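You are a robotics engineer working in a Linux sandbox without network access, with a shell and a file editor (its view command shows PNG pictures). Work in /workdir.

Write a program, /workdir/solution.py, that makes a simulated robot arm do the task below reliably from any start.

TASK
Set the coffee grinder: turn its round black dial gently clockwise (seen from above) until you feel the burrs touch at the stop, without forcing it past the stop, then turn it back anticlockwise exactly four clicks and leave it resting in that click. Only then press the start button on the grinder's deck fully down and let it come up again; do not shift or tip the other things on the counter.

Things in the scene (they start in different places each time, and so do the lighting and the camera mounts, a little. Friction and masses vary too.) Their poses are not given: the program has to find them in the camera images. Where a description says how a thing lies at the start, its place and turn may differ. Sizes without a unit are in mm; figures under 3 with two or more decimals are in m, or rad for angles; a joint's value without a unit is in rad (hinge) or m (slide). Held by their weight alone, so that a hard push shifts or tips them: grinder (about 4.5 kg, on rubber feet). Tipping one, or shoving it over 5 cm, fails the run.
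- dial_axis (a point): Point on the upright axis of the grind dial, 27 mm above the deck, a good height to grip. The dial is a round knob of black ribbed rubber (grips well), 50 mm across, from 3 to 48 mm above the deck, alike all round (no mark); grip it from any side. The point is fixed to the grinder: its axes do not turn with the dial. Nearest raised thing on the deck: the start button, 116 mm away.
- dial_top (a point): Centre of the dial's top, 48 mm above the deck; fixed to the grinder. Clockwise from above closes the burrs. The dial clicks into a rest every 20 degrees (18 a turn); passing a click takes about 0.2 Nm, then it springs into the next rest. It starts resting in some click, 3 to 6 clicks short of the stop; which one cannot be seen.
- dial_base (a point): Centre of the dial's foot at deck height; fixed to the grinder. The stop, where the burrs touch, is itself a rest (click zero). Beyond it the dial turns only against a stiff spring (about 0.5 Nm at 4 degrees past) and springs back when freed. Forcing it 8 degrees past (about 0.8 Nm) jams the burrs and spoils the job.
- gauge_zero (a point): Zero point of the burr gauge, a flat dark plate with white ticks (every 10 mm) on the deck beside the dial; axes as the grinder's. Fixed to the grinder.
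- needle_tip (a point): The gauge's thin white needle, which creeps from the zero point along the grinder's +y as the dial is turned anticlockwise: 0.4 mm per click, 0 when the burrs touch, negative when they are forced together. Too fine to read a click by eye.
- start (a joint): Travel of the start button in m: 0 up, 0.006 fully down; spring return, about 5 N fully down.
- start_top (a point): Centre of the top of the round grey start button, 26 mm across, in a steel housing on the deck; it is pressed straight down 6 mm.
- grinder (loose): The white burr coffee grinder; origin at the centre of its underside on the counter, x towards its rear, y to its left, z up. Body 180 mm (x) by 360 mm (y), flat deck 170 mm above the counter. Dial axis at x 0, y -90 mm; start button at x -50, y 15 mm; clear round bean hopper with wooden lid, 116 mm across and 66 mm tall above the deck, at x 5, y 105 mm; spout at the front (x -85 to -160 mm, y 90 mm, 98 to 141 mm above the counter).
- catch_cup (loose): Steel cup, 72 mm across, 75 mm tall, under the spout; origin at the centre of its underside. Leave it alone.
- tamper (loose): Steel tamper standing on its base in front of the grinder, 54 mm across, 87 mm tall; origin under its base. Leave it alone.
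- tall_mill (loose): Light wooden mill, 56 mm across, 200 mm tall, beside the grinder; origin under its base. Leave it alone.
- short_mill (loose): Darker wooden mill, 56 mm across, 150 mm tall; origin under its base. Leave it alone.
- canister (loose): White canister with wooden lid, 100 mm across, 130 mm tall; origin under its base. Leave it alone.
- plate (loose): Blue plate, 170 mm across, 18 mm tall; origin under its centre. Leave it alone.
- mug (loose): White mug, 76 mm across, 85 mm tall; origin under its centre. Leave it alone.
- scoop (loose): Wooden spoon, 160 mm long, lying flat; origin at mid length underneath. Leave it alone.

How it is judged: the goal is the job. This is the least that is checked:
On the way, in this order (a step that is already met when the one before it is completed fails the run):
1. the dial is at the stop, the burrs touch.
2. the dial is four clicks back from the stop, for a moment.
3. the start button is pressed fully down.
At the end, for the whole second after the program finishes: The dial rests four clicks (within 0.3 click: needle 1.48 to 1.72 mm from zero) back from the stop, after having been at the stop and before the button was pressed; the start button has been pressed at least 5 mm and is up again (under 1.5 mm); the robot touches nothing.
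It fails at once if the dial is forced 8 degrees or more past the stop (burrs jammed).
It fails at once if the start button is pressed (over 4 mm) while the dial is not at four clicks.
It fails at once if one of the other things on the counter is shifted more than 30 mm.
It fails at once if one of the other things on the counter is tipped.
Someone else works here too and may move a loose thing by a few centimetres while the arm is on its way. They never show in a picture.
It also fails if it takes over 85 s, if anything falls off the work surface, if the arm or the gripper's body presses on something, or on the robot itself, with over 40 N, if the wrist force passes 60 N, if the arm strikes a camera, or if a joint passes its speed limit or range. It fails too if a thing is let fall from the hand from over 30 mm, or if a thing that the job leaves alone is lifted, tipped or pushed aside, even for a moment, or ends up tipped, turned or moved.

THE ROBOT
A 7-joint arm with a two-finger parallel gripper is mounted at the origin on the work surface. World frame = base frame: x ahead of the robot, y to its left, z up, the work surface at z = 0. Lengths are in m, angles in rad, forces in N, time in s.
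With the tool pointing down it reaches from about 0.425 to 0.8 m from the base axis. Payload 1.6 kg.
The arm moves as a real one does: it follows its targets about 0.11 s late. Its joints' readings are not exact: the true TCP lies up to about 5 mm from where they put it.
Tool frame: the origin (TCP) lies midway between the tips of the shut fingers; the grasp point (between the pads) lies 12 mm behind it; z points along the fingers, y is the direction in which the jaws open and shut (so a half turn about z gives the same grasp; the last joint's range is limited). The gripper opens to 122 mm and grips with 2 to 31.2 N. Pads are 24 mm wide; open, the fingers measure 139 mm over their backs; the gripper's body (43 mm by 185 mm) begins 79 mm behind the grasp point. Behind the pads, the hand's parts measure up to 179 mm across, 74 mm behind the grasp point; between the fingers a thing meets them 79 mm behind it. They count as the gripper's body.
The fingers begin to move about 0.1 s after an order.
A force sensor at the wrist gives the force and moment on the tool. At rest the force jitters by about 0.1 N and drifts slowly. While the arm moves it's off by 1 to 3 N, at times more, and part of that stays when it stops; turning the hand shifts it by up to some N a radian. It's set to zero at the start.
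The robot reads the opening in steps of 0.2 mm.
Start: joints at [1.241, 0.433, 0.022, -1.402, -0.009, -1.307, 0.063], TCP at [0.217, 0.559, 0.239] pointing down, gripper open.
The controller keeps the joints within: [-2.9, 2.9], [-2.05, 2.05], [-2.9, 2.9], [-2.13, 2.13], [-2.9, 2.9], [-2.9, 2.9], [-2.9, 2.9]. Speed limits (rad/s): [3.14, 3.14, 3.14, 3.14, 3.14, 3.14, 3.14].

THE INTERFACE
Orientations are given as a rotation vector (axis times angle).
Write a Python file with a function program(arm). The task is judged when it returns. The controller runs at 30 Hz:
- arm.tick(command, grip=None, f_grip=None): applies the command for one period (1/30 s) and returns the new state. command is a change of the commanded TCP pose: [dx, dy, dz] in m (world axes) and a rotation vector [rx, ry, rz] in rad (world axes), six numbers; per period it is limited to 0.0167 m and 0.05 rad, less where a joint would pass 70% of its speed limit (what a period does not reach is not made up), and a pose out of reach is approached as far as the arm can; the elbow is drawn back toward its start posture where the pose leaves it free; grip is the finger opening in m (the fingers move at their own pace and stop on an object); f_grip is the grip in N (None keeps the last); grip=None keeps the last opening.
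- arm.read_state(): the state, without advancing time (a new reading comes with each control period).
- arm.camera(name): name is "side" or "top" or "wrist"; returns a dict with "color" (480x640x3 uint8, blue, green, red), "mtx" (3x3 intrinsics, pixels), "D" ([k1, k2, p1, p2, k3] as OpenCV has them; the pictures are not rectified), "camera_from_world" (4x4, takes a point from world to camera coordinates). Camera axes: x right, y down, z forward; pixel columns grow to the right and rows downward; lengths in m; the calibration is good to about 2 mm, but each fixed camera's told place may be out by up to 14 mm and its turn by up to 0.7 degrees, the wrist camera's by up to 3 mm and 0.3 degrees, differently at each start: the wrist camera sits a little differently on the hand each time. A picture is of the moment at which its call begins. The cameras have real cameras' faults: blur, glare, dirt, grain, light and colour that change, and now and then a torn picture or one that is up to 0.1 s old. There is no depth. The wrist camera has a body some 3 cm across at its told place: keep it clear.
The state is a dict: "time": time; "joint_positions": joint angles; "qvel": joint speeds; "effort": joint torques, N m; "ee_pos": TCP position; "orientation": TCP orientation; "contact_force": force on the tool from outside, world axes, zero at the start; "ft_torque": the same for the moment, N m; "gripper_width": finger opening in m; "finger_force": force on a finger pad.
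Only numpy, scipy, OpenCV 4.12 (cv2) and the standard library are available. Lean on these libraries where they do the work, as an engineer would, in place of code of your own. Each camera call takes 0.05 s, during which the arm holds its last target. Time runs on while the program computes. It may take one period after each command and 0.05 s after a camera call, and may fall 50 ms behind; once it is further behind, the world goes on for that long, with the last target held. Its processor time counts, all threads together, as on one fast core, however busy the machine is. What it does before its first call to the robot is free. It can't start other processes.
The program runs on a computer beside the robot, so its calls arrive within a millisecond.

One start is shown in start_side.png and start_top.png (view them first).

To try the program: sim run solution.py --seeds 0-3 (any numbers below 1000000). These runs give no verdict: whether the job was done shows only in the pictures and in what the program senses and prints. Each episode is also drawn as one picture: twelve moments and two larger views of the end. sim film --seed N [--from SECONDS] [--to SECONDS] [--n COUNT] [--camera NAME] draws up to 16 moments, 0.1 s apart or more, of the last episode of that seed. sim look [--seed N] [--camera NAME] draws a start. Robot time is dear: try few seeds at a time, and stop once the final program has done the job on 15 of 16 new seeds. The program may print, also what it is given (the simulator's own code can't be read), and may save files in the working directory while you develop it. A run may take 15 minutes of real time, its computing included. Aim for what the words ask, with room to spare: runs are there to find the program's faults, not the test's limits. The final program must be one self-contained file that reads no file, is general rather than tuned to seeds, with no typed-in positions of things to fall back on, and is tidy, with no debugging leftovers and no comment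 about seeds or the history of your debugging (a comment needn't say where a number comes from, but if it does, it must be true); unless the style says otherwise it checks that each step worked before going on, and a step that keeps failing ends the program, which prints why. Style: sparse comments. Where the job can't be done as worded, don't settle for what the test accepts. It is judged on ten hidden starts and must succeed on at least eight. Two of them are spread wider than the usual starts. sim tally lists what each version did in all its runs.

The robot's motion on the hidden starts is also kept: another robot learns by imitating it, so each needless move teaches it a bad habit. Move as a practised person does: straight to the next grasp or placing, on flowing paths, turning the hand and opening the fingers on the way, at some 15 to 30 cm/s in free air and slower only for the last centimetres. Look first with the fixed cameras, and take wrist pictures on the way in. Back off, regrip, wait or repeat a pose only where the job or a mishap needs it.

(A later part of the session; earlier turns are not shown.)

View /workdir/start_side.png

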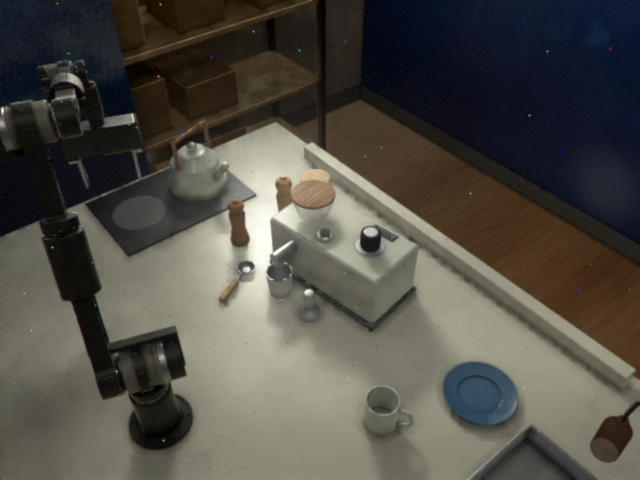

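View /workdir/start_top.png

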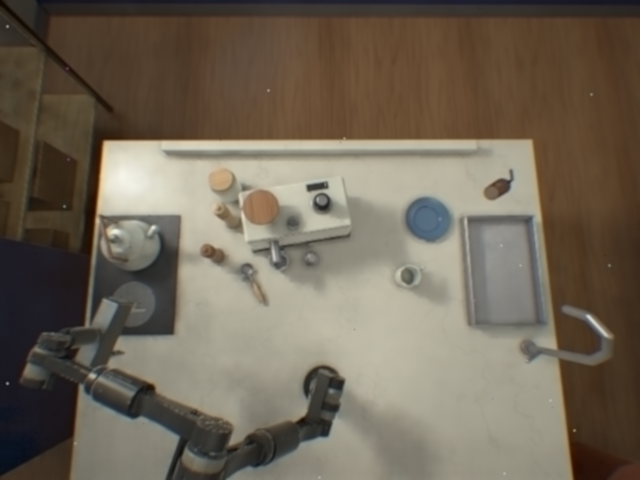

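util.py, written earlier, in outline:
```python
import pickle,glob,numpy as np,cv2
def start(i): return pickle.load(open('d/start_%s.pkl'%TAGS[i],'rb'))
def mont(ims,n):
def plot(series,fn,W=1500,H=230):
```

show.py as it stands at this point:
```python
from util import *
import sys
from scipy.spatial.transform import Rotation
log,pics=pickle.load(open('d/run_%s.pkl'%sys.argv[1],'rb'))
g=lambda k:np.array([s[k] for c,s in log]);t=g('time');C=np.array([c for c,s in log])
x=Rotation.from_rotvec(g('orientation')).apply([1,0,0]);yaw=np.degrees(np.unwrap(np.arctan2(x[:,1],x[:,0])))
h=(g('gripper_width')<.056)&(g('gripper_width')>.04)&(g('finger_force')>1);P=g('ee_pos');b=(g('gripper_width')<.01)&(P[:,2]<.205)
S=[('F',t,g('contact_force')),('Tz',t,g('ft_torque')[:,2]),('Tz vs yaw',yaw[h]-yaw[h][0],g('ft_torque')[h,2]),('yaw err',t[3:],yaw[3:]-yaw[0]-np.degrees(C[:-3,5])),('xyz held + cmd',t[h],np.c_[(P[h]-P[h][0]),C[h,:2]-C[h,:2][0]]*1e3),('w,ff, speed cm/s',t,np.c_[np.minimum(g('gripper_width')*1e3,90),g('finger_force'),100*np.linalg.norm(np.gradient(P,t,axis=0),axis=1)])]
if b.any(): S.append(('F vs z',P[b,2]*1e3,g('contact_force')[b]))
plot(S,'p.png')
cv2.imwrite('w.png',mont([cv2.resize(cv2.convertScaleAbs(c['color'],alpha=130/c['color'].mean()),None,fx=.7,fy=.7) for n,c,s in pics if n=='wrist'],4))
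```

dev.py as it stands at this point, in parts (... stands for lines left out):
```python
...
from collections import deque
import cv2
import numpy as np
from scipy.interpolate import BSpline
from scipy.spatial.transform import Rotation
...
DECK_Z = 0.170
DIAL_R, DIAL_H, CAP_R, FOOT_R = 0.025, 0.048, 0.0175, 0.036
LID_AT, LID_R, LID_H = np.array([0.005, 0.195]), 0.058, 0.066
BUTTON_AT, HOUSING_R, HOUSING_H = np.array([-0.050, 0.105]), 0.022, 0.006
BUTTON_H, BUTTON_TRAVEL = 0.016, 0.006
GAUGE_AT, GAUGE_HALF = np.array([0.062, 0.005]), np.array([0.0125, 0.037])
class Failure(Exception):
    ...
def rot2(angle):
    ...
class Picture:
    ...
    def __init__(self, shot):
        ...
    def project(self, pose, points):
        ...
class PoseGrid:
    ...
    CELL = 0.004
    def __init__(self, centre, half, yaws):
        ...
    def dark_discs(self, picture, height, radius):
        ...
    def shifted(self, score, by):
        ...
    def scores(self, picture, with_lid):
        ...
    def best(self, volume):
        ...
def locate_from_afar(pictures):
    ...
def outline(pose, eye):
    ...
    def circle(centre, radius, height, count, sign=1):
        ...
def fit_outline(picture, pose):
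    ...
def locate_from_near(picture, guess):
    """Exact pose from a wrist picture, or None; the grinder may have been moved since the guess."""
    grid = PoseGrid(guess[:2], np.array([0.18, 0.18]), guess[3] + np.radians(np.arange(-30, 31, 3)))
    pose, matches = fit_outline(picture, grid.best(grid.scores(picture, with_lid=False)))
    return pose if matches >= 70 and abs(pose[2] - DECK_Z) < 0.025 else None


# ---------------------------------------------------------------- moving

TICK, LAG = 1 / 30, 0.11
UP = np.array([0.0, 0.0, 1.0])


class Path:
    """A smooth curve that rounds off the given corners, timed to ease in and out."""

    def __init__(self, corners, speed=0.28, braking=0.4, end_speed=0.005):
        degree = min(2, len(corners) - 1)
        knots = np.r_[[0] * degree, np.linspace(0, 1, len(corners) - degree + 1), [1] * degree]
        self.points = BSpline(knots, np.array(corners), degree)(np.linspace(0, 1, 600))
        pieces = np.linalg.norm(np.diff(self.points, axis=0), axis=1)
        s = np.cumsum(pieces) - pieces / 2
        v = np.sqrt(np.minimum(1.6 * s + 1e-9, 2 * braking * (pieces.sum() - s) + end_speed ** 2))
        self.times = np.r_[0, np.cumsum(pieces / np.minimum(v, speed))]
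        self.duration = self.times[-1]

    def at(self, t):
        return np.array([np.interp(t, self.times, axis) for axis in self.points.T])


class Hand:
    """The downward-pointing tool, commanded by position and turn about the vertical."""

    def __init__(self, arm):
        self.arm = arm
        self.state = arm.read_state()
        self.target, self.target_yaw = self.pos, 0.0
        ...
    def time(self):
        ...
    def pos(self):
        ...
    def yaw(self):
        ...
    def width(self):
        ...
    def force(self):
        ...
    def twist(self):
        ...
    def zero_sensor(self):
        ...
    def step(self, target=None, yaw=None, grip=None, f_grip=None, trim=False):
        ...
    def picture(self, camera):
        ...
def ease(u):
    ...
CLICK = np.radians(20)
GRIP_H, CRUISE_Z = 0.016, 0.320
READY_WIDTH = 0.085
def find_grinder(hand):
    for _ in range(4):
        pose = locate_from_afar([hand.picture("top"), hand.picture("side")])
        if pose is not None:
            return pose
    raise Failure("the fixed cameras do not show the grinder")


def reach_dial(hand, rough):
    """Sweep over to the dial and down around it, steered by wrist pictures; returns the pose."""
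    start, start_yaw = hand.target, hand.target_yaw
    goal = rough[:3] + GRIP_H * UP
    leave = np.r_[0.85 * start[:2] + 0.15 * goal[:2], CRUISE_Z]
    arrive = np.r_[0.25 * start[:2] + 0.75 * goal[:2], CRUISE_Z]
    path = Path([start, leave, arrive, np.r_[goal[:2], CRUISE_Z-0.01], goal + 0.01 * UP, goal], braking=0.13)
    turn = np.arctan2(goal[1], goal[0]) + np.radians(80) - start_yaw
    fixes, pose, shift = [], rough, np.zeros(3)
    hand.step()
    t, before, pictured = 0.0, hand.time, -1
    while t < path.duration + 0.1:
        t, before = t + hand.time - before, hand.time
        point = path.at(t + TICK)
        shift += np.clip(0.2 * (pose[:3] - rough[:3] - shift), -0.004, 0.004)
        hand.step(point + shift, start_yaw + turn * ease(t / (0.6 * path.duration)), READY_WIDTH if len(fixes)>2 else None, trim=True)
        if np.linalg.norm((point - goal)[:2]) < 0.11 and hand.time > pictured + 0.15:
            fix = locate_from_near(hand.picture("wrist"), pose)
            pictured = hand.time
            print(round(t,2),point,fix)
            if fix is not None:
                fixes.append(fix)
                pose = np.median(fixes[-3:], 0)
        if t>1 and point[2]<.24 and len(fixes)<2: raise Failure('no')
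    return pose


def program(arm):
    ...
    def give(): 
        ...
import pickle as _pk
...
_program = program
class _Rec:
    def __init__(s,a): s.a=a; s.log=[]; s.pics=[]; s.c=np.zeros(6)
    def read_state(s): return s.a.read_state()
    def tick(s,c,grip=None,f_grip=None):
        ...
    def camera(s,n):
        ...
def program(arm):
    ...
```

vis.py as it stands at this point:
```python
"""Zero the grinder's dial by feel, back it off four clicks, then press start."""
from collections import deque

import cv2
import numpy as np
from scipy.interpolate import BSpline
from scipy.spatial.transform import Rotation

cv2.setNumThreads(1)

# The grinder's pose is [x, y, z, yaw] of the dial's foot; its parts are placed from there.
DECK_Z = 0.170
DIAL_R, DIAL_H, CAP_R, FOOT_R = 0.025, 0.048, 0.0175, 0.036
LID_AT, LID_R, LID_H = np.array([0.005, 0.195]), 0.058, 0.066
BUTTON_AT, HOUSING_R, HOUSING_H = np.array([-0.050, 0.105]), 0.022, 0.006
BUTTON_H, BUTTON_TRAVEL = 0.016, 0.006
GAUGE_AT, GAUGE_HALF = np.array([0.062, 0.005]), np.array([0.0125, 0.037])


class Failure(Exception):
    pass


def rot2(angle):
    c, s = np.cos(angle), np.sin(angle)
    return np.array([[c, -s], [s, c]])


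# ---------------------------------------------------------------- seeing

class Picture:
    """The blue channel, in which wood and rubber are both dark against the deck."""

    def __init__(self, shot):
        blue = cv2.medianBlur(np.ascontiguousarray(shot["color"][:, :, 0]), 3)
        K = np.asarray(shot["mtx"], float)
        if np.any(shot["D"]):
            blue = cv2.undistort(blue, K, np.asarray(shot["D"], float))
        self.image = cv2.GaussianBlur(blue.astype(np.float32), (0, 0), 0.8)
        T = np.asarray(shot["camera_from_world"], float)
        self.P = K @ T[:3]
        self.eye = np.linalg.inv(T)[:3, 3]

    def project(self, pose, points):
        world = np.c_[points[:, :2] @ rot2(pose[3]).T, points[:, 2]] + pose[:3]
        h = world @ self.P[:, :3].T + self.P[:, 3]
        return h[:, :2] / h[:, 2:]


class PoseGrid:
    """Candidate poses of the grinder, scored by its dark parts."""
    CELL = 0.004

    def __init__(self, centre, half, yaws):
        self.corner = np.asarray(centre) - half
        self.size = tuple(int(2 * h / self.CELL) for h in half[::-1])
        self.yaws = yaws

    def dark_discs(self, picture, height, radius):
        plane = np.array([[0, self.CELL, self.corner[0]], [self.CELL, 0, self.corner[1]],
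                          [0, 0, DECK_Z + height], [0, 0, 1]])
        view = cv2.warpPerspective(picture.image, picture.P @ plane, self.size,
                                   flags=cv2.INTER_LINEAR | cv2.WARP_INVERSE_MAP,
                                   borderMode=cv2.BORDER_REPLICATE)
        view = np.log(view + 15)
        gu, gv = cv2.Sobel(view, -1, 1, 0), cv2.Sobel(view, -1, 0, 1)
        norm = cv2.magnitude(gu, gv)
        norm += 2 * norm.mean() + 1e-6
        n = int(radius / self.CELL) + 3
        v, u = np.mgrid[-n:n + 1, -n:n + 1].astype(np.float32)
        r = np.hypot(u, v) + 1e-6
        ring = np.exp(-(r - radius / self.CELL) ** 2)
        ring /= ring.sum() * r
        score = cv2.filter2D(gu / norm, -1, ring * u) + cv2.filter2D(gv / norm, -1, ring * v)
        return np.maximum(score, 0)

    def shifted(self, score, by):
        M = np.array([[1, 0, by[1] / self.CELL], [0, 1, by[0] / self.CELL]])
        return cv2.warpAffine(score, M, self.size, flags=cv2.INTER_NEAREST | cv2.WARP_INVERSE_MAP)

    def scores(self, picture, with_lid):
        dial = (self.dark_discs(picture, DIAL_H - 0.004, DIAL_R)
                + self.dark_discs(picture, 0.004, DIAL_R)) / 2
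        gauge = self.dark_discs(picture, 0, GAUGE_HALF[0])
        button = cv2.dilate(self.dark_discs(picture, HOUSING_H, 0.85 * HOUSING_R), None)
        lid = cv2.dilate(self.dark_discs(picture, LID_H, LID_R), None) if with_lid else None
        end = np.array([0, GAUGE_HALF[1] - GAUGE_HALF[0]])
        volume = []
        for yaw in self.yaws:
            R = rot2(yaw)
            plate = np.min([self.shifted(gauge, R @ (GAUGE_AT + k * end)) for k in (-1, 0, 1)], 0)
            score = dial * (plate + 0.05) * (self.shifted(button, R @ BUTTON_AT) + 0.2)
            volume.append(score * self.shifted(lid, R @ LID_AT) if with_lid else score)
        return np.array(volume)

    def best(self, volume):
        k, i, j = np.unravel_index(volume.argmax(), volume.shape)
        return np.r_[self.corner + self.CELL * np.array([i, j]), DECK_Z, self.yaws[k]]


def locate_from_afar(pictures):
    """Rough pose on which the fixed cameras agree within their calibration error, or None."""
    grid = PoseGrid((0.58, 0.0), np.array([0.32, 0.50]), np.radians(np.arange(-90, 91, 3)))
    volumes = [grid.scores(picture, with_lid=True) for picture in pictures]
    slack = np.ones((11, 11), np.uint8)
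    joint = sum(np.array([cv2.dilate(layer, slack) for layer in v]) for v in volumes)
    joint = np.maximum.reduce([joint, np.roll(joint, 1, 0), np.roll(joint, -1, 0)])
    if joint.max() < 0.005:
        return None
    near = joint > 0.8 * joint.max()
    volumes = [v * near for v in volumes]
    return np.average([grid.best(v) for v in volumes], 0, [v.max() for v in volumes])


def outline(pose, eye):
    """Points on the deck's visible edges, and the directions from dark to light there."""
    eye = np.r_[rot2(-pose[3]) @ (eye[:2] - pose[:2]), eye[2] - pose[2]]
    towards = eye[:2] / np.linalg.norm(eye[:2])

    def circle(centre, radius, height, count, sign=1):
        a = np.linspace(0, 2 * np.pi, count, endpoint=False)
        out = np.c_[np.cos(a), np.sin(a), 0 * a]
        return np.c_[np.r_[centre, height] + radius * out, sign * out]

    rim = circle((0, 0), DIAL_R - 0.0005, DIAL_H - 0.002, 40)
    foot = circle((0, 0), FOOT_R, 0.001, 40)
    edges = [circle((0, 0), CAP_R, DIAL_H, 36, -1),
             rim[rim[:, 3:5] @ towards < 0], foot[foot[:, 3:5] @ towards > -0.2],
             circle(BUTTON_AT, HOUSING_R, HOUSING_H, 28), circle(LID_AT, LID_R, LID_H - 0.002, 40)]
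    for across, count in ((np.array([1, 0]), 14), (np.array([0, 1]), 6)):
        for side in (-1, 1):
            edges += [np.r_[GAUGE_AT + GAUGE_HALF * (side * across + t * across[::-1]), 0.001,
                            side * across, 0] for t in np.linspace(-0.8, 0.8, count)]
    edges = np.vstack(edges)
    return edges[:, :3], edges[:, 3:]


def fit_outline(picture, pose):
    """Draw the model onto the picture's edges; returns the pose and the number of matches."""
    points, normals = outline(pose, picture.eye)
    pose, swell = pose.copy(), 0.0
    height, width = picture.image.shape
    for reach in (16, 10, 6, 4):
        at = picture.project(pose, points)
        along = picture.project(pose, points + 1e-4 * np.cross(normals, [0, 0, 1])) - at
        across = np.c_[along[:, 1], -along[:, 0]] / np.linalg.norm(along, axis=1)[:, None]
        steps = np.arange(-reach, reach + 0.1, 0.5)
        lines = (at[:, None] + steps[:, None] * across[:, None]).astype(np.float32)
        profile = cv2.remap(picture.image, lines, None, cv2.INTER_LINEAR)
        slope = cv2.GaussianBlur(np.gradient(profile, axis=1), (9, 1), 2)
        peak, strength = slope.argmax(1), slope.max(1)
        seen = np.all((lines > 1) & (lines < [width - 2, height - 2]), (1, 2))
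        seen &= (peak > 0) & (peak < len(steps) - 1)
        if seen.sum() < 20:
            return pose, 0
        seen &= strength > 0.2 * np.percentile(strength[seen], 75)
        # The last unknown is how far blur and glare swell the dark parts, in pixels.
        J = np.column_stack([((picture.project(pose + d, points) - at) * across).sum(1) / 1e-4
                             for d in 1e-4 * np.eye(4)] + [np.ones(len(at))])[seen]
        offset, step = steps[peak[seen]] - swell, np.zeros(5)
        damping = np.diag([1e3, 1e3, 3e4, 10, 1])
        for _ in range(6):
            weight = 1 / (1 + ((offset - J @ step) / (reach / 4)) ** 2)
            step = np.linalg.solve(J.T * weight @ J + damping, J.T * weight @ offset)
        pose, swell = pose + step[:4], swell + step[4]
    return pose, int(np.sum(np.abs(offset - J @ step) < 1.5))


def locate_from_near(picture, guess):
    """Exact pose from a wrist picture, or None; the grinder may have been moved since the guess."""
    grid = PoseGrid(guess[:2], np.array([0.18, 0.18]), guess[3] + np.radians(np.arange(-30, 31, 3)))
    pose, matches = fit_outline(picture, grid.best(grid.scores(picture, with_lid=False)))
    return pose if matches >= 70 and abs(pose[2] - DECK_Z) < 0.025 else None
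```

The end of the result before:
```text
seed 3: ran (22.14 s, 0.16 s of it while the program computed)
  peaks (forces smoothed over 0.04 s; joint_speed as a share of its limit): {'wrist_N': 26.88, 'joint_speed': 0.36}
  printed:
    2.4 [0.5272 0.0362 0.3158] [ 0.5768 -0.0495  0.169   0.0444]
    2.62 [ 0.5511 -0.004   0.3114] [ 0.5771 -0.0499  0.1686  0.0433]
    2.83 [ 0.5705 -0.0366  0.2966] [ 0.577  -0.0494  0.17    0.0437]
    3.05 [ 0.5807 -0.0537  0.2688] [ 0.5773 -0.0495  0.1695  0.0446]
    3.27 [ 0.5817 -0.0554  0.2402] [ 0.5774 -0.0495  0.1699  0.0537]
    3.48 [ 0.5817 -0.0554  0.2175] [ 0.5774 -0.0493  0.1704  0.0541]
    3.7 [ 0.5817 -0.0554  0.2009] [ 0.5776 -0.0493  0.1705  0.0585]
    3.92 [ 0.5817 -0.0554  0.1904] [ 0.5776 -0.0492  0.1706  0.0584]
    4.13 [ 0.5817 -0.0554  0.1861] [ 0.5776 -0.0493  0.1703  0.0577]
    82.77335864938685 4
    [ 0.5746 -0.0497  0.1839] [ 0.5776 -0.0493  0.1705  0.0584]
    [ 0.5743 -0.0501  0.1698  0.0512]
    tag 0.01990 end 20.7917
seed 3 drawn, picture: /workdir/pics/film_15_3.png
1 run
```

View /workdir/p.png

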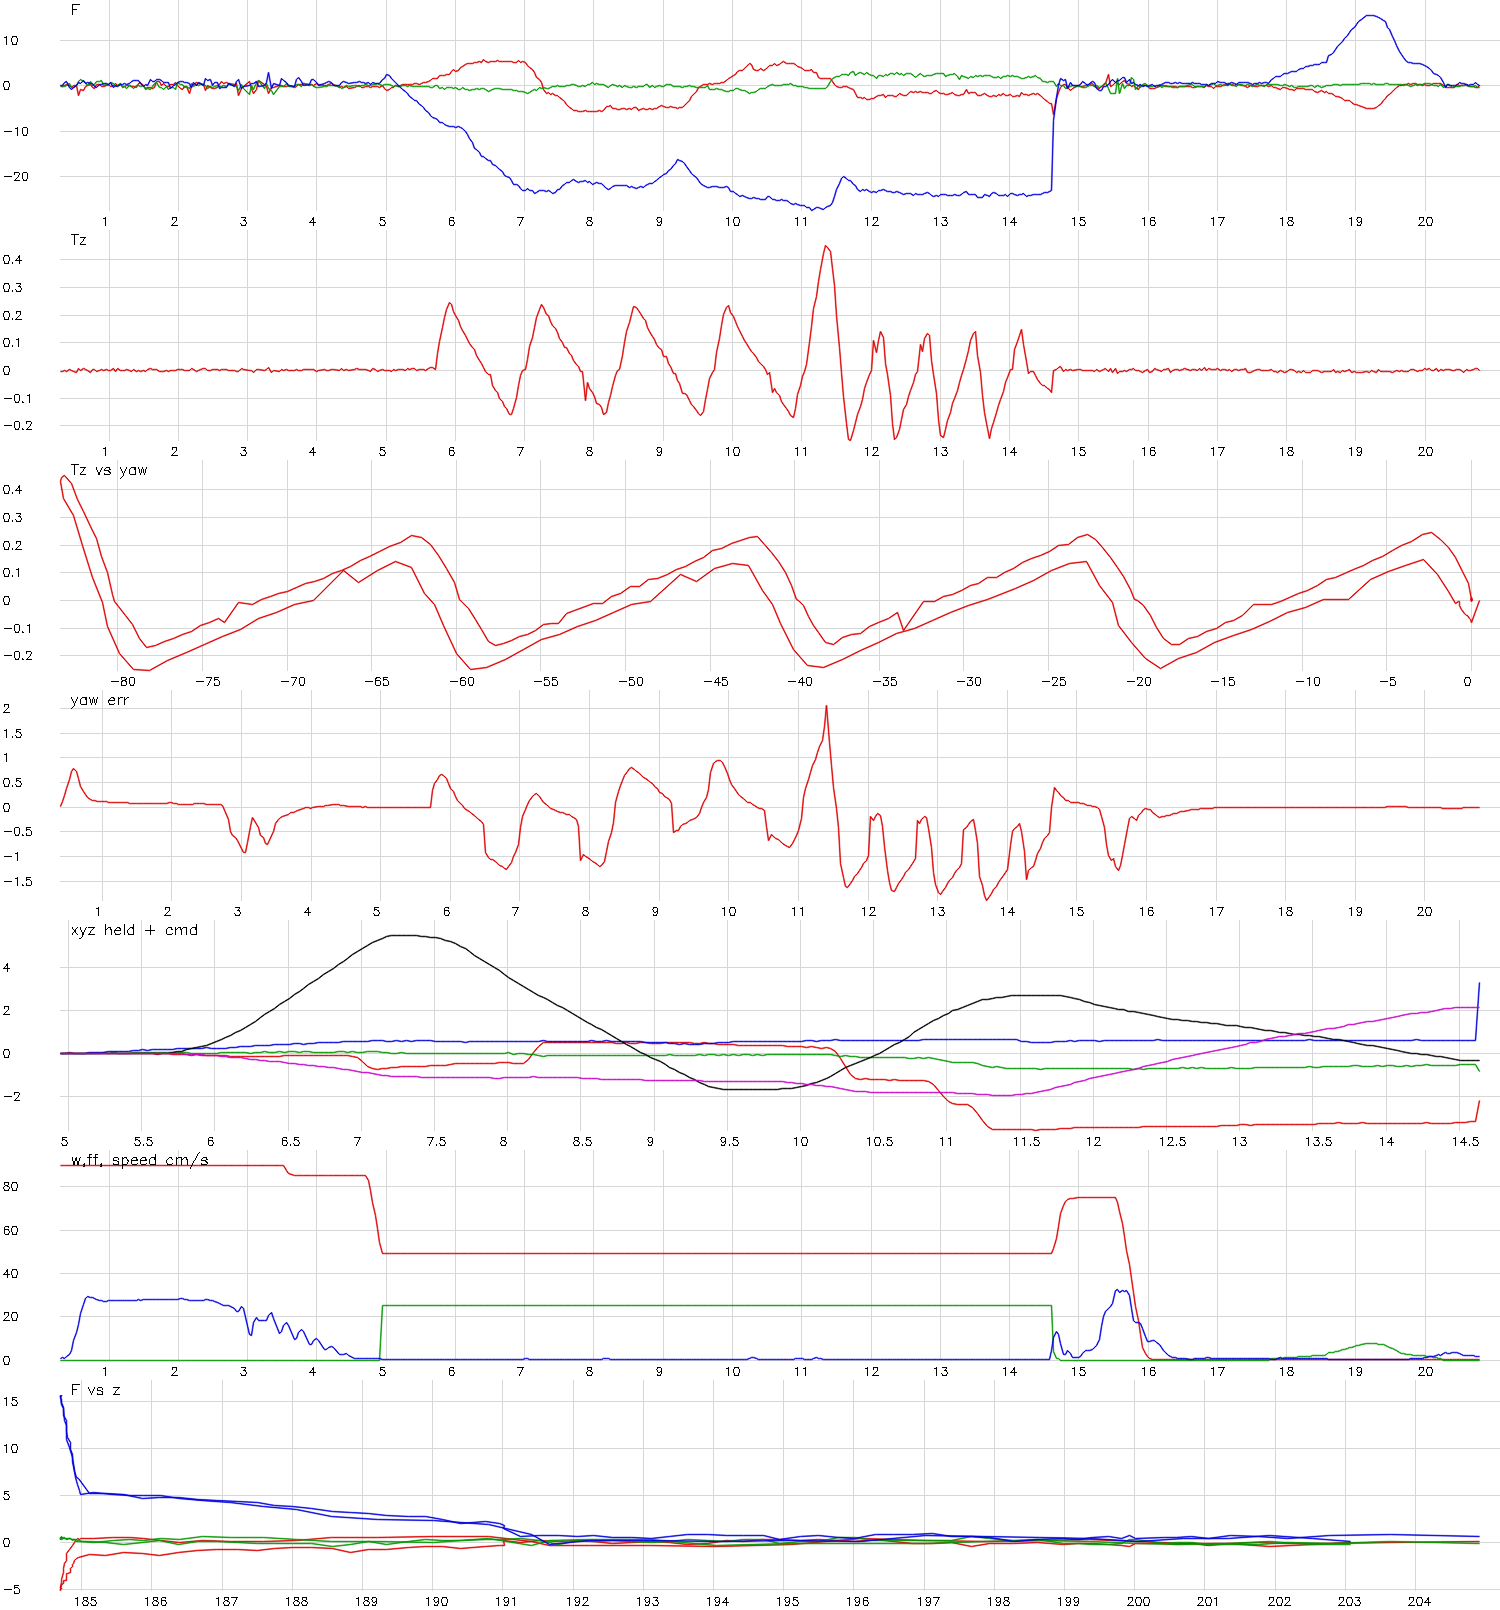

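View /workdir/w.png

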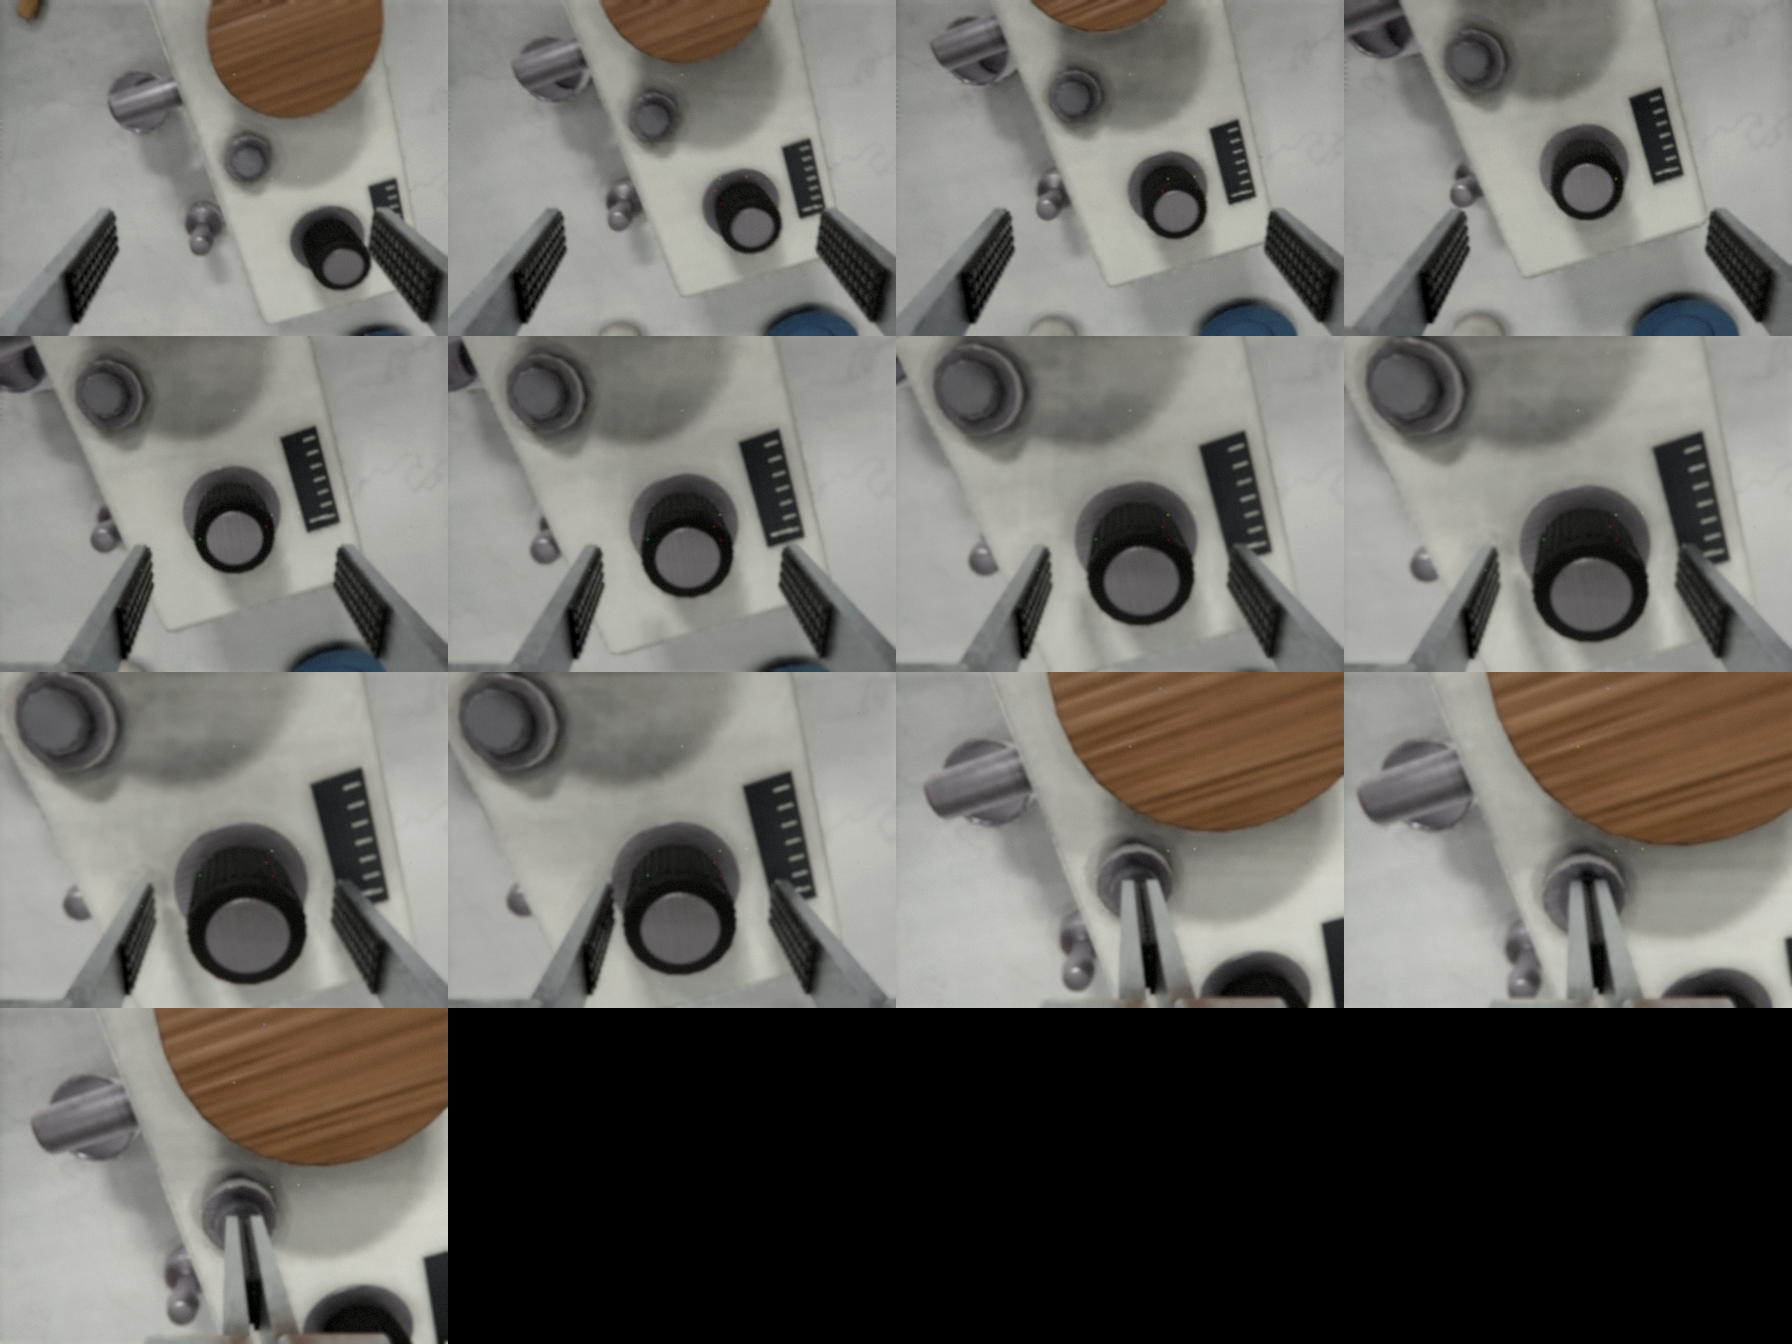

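```bash
cd /workdir; python3 - <<'E'
from util import *
import vis
log,pics=pickle.load(open('d/run_0.01990.pkl','rb'))
T=np.array([s['ft_torque'] for c,s in log]);print(np.abs(T).max(0))
print([ (np.array([.217,.559,.239])+log[i][0][:3]-log[i][1]['ee_pos']) for i in (120,130,150,480,490)])
P=[vis.Picture(c) for n,c,s in pics if n=='wrist'][:9]
for R in (.020,.021,.022):
  for H in (0.002,.006,.009,.012):
    vis.HOUSING_R,vis.HOUSING_H=R,H
    o=[vis.fit_outline(q,np.array([.577,-.049,.17,.05])) for q in P]
    print(R,H,np.array([p[3] for p,n in o]),sum(n for p,n in o))
E
```

```text
[0.3502 1.1154 0.4539]
[array([ 0.0001, -0.0005,  0.002 ]), array([ 0.0001, -0.0004,  0.0031]), array([ 0.0002, -0.0005,  0.0029]), array([ 0.    , -0.0004, -0.0005]), array([ 0.0002, -0.0005, -0.0003])]
0.02 0.002 [0.0456 0.0441 0.046  0.045  0.058  0.0558 0.0584 0.06   0.0599] 1032
0.02 0.006 [0.047  0.0447 0.0482 0.0526 0.0589 0.0591 0.0588 0.059  0.0588] 1052
0.02 0.009 [0.047  0.0451 0.0497 0.052  0.0571 0.057  0.059  0.0598 0.0586] 1099
0.02 0.012 [0.0478 0.0467 0.0483 0.0477 0.0529 0.0524 0.0531 0.054  0.0523] 1134
0.021 0.002 [0.0444 0.0447 0.0454 0.0459 0.067  0.0585 0.0646 0.0616 0.0606] 1027
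0.021 0.006 [0.0445 0.0448 0.047  0.0498 0.063  0.0631 0.0661 0.0653 0.0651] 1056
0.021 0.009 [0.0462 0.0445 0.0456 0.0455 0.0562 0.0557 0.0616 0.0577 0.0562] 1080
0.021 0.012 [0.0473 0.0446 0.0439 0.0433 0.0569 0.0595 0.0612 0.0624 0.0609] 1083
0.022 0.002 [0.0445 0.0435 0.045  0.0432 0.0564 0.0601 0.0671 0.0626 0.0604] 1037
0.022 0.006 [0.0447 0.044  0.0437 0.0455 0.0539 0.0545 0.0577 0.0574 0.0572] 1075
0.022 0.009 [0.045  0.0434 0.0427 0.0414 0.0499 0.0495 0.0591 0.0557 0.0507] 1072
0.022 0.012 [0.0451 0.0427 0.0414 0.0393 0.0541 0.0515 0.067  0.0703 0.0561] 1046
```

```bash
cd /workdir; sed -i 's/0.105\]), 0.022, 0.006/0.105]), 0.020, 0.012/; s/^BUTTON_H, BUTTON_TRAVEL = 0.016/BUTTON_H, BUTTON_TRAVEL = 0.021/' vis.py
cat > rest.py <<'E'


# ---------------------------------------------------------------- moving

TICK = 1 / 30
UP = np.array([0.0, 0.0, 1.0])
HOME = np.array([0.217, 0.559, 0.239])  # the controller's first target; the arm sags below it


def ease(u):
    u = np.clip(u, 0, 1)
    return u * u * (3 - 2 * u)


class Path:
    """A smooth curve that rounds off the given corners, timed to ease in and out."""
    SPEED, ACCELERATION = 0.27, 0.8

    def __init__(self, corners, braking=0.4, start_speed=0.005, end_speed=0.005):
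        degree = min(2, len(corners) - 1)
        knots = np.r_[[0] * degree, np.linspace(0, 1, len(corners) - degree + 1), [1] * degree]
        self.points = BSpline(knots, np.array(corners), degree)(np.linspace(0, 1, 600))
        pieces = np.linalg.norm(np.diff(self.points, axis=0), axis=1)
        s = np.cumsum(pieces) - pieces / 2
        v = np.sqrt(np.minimum(2 * self.ACCELERATION * s + start_speed ** 2,
                               2 * braking * (pieces.sum() - s) + end_speed ** 2))
        self.times = np.r_[0, np.cumsum(pieces / np.minimum(v, self.SPEED))]
        self.duration = self.times[-1]

    def at(self, t):
        return np.array([np.interp(t, self.times, axis) for axis in self.points.T])


class Hand:
    """The downward-pointing tool, commanded by position and turn about the vertical."""

    def __init__(self, arm):
        self.arm = arm
        self.state = arm.read_state()
        self.target = HOME if np.linalg.norm(self.pos - HOME) < 0.015 else self.pos
        self.target_yaw = self.yaw_near(0)
        self.wrenches = deque(maxlen=6)
        self.tare = np.zeros(4)
        self.give = np.zeros(3)

    def yaw_near(self, angle):
        x = Rotation.from_rotvec(self.state["orientation"]).apply([1, 0, 0])
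        return angle + np.angle(complex(x[0], x[1]) * np.exp(-1j * angle))

    time = property(lambda self: self.state["time"])
    pos = property(lambda self: np.array(self.state["ee_pos"]))
    yaw = property(lambda self: self.yaw_near(self.target_yaw))
    width = property(lambda self: self.state["gripper_width"])
    force = property(lambda self: (self.wrenches[-1] - self.tare)[:3])
    twist = property(lambda self: (self.wrenches[-1] - self.tare)[3])

    def zero_sensor(self):
        self.tare = np.median(self.wrenches, 0)
        self.give = np.zeros(3)

    def picture(self, camera):
        picture = Picture(self.arm.camera(camera))
        self.state = self.arm.read_state()
        return picture

    def step(self, target=None, yaw=None, grip=None, f_grip=None):
        move = np.zeros(3) if target is None else target - self.target
        move *= min(1, 0.016 / (np.linalg.norm(move) + 1e-9))
        turn = 0.0 if yaw is None else np.clip(yaw - self.target_yaw, -0.048, 0.048)
        self.state = self.arm.tick(np.r_[move, 0, 0, turn], grip, f_grip)
        self.target, self.target_yaw = self.target + move, self.target_yaw + turn
        self.wrenches.append(np.r_[self.state["contact_force"], self.state["ft_torque"][2]])

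    def comply(self, turn_rate=0.0):
        """One period of yielding to the held dial, so that the arm does not drag the grinder."""
        force = np.clip(self.force, -20, 20)
        spring = 0.2 * (0.0003 * force - self.give)
        self.give += spring
        self.step(self.target + spring + 0.0006 * force * TICK, self.target_yaw + turn_rate * TICK)

    def check_clear(self):
        if np.linalg.norm(self.force) > 15:
            raise Failure("the hand met something on its way")

    def rise(self, height, start_speed=0.005):
        path = Path([self.target, self.target + height * UP], 0.6, start_speed)
        for t in np.arange(TICK, path.duration + 4 * TICK, TICK):
            self.step(path.at(t))


# ---------------------------------------------------------------- the job

CLICK, CLICKS_BACK, FEWEST_CLICKS, MOST_CLICKS = np.radians(20), 4, 3, 6
TURN_RATE, FEEL_RATE, TURN_ACCELERATION = np.radians([42, 17, 200])
GRIP_H, HOVER_H, CRUISE_Z = 0.015, DIAL_H + 0.040, 0.320
OPEN_WIDTH, READY_WIDTH, GRIP_FORCE = 0.122, 0.082, 25
PRESS_SPEED, PRESS_FORCE = 0.015, 8.0
ATTEMPTS = 3


class ClickCounter:
    """A click is resistance followed by the dial pulling on into its next rest."""

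    def __init__(self):
        self.peaks, self.peak = [], 0.0

    def feel(self, resistance):
        self.peak = max(self.peak, resistance)
        if self.peak > 0.1 and resistance < -0.02:
            self.peaks.append(self.peak)
            self.peak = 0.0


def find_grinder(hand):
    for _ in range(ATTEMPTS):
        pose = locate_from_afar([hand.picture("top"), hand.picture("side")])
        if pose is not None:
            return pose
    raise Failure("the fixed cameras do not show the grinder")


def reach_dial(hand, rough):
    """Sweep over to the dial and down around it, steered by wrist pictures; returns the pose."""
    hand.step(grip=OPEN_WIDTH)
    start, start_yaw, goal = hand.target, hand.target_yaw, rough[:3] + GRIP_H * UP
    aloft = [np.r_[start[:2] + share * (goal - start)[:2], CRUISE_Z] for share in (0.15, 0.75, 1)]
    path = Path([start, *aloft, goal + 0.01 * UP, goal], braking=0.15)
    # Gripping with the hand turned anticlockwise leaves the wrist room for the clockwise turn.
    turn = np.arctan2(goal[1], goal[0]) + np.radians(80) - start_yaw
    pose, shift = rough, np.zeros(3)
    fixes, sure = [], False
    t, pace, before, next_look = 0.0, 1.0, hand.time, 0.0
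    deadline = hand.time + path.duration + 4
    while t < path.duration:
        t, before = t + pace * (hand.time - before), hand.time
        to_go = path.at(t) - goal
        near = np.linalg.norm(to_go[:2]) < 0.10
        look = near and hand.time > next_look and (to_go[2] > 0.003 or not sure)
        miss = pose[:3] - rough[:3] - shift
        shift += np.clip(0.2 * miss, -0.004, 0.004)
        # The target is held during a picture, so it is sent further ahead before one.
        hand.step(path.at(t + pace * (TICK + 0.025 * look)) + shift,
                  start_yaw + turn * ease(t / (0.7 * path.duration)),
                  READY_WIDTH if sure else None)
        hand.check_clear()
        if look:
            fix = locate_from_near(hand.picture("wrist"), pose)
            if fix is not None:
                sure = bool(fixes) and np.linalg.norm((fix - pose)[:2]) < 0.008
                fixes = fixes[-2:] + [fix] if sure else [fix]
                pose = np.median(fixes, 0)
            next_look = hand.time + (0.25 if sure else 0.12)
        lined_up = sure and np.linalg.norm(miss[:2]) < 0.008
        wait = near and to_go[2] < HOVER_H - GRIP_H and not lined_up
        pace = np.clip(pace + (-0.25 if wait else 0.2), 0, 1)
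        if hand.time > deadline:
            raise Failure("the wrist camera does not show the dial")
    return pose


def grip_dial(hand):
    deadline = hand.time + 2
    while hand.width > 2 * DIAL_R + 0.016 and hand.time < deadline:
        hand.step(grip=DIAL_R, f_grip=GRIP_FORCE)
    hand.zero_sensor()
    held = 0
    while held < 4:
        hand.comply()
        on_dial = abs(hand.width - 2 * DIAL_R) < 0.004
        held = held + 1 if on_dial and hand.state["finger_force"] > GRIP_FORCE / 2 else 0
        if hand.time > deadline:
            raise Failure("the fingers did not close on the dial")


def turn_to_stop(hand, free_clicks):
    """Turn clockwise until the dial resists more than a click does; returns the stop's yaw."""
    first, clicks, rate = hand.yaw, ClickCounter(), 0.0
    limit = 0.40
    while hand.twist < limit:
        turned = first - hand.target_yaw
        if turned > (MOST_CLICKS + 0.35) * CLICK:
            raise Failure("no stop was felt")
        wanted = TURN_RATE if turned < (free_clicks - 0.4) * CLICK else FEEL_RATE
        rate += np.clip(wanted - rate, -TURN_ACCELERATION * TICK, TURN_ACCELERATION * TICK)
        hand.comply(-rate)
        clicks.feel(hand.twist)
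        if len(clicks.peaks) >= FEWEST_CLICKS:
            limit = min(np.median(clicks.peaks) + 0.10, 0.45)
    stop = first - len(clicks.peaks) * CLICK
    if abs(hand.yaw - stop) > 0.35 * CLICK:
        raise Failure("the clicks felt do not match the turn to the stop")
    print(f"Stop felt after {len(clicks.peaks)} clicks of {np.median(clicks.peaks or 0):.2f} Nm.")
    return stop


def back_off(hand, stop):
    goal, clicks, rate = stop + CLICKS_BACK * CLICK, ClickCounter(), FEEL_RATE
    hardest = 0.0
    while goal - hand.target_yaw > 1e-4:
        left = goal - hand.target_yaw
        rate = min(rate + TURN_ACCELERATION * TICK, TURN_RATE,
                   np.sqrt(2 * TURN_ACCELERATION * left), left / TICK)
        hand.comply(rate)
        clicks.feel(-hand.twist)
        hardest = max(hardest, hand.twist)
    if len(clicks.peaks) != CLICKS_BACK or abs(hand.yaw - goal) > 0.3 * CLICK:
        raise Failure(f"the turn back ended wrongly, after {len(clicks.peaks)} clicks")
    print(f"Turned back {len(clicks.peaks)} clicks; the stop bore at most {hardest:.2f} Nm.")


def release_dial(hand):
    deadline = hand.time + 2
    while hand.width < 2 * DIAL_R + 0.010:
        hand.step(grip=READY_WIDTH)
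        if hand.time > deadline:
            raise Failure("the fingers did not open")


def set_dial(hand, pose):
    free_clicks = FEWEST_CLICKS
    for _ in range(ATTEMPTS):
        try:
            pose = reach_dial(hand, pose)
            grip_dial(hand)
            back_off(hand, turn_to_stop(hand, free_clicks))
            release_dial(hand)
            return pose
        except Failure as reason:
            print(f"Dial: {reason}.")
            release_dial(hand)
            hand.rise(max(CRUISE_Z - 0.03 - hand.target[2], 0.01))
            free_clicks = 0
    raise Failure("the dial could not be set, so the button was left alone")


def reach_button(hand, pose):
    """Hop from the dial to just above the button, shutting the fingers; returns the button's top."""
    fix = locate_from_near(hand.picture("wrist"), pose)
    if fix is not None:
        pose = fix
    top = pose[:3] + np.r_[rot2(pose[3]) @ BUTTON_AT, BUTTON_H]
    clear = pose[2] + DIAL_H + 0.030
    path = Path([hand.target, np.r_[hand.target[:2], clear], np.r_[top[:2], clear], top + 0.007 * UP],
                braking=0.25, end_speed=PRESS_SPEED)
    for t in np.arange(TICK, path.duration + TICK, TICK):
        hand.step(path.at(t), grip=0.0 if hand.pos[2] > pose[2] + DIAL_H else None)
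        hand.check_clear()
    if hand.width > 0.012:
        raise Failure("the fingers did not shut for the press")
    return top


def press_button(hand, top):
    """Press until the button bottoms out, then let its spring carry it up under the fingertips."""
    hand.zero_sensor()
    for _ in range(ATTEMPTS):
        firm = 0
        while firm < 2 and hand.target[2] > top[2] - BUTTON_TRAVEL - 0.014:
            hand.step(hand.target - PRESS_SPEED * TICK * UP)
            firm = firm + 1 if hand.force[2] > PRESS_FORCE else 0
        bottom = sprung = hand.pos[2]
        while hand.pos[2] < bottom + BUTTON_TRAVEL + 0.001 and hand.target[2] < top[2] + 0.02:
            hand.step(hand.target + 1.5 * PRESS_SPEED * TICK * UP)
            bottom = min(bottom, hand.pos[2])
            if hand.force[2] > 0.8:
                sprung = hand.pos[2]
        stroke = sprung - bottom
        print(f"Button stroke {1000 * stroke:.1f} mm.")
        if firm and stroke > 0.8 * BUTTON_TRAVEL:
            return
    raise Failure("the button did not go fully down and come up again")


def program(arm):
    hand = Hand(arm)
    try:
        pose = set_dial(hand, find_grinder(hand))
        try:
            press_button(hand, reach_button(hand, pose))
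        finally:
            hand.rise(0.040, start_speed=1.5 * PRESS_SPEED)
        print("Done.")
    except Failure as reason:
        print(f"Stopped: {reason}.")
E
cat vis.py rest.py > solution.py; cat solution.py wrap.py > dev.py; sim run dev.py --seeds 1,11; rm p.png w.png; python3 show.py 0.04509
```

View /workdir/p.png

View /workdir/w.png

```text
seed 1: ran (17.0 s, 0.2 s of it while the program computed)
  peaks (forces smoothed over 0.04 s; joint_speed as a share of its limit): {'wrist_N': 11.81, 'joint_speed': 0.46}
  printed:
    Stop felt after 5 clicks of 0.24 Nm.
    Turned back 4 clicks; the stop bore at most 0.42 Nm.
    Button stroke 5.9 mm.
    Done.
    tag 0.04509 end 15.7
seed 11: ran (16.42 s, 0.19 s of it while the program computed)
  peaks (forces smoothed over 0.04 s; joint_speed as a share of its limit): {'wrist_N': 12.09, 'joint_speed': 0.47}
  printed:
    Stop felt after 5 clicks of 0.25 Nm.
    Turned back 4 clicks; the stop bore at most 0.46 Nm.
    Button stroke 6.2 mm.
    Done.
    tag 0.03635 end 15.125
seed 1 drawn, picture: /workdir/pics/film_17_1.png
seed 11 drawn, picture: /workdir/pics/film_17_11.png
2 run
```

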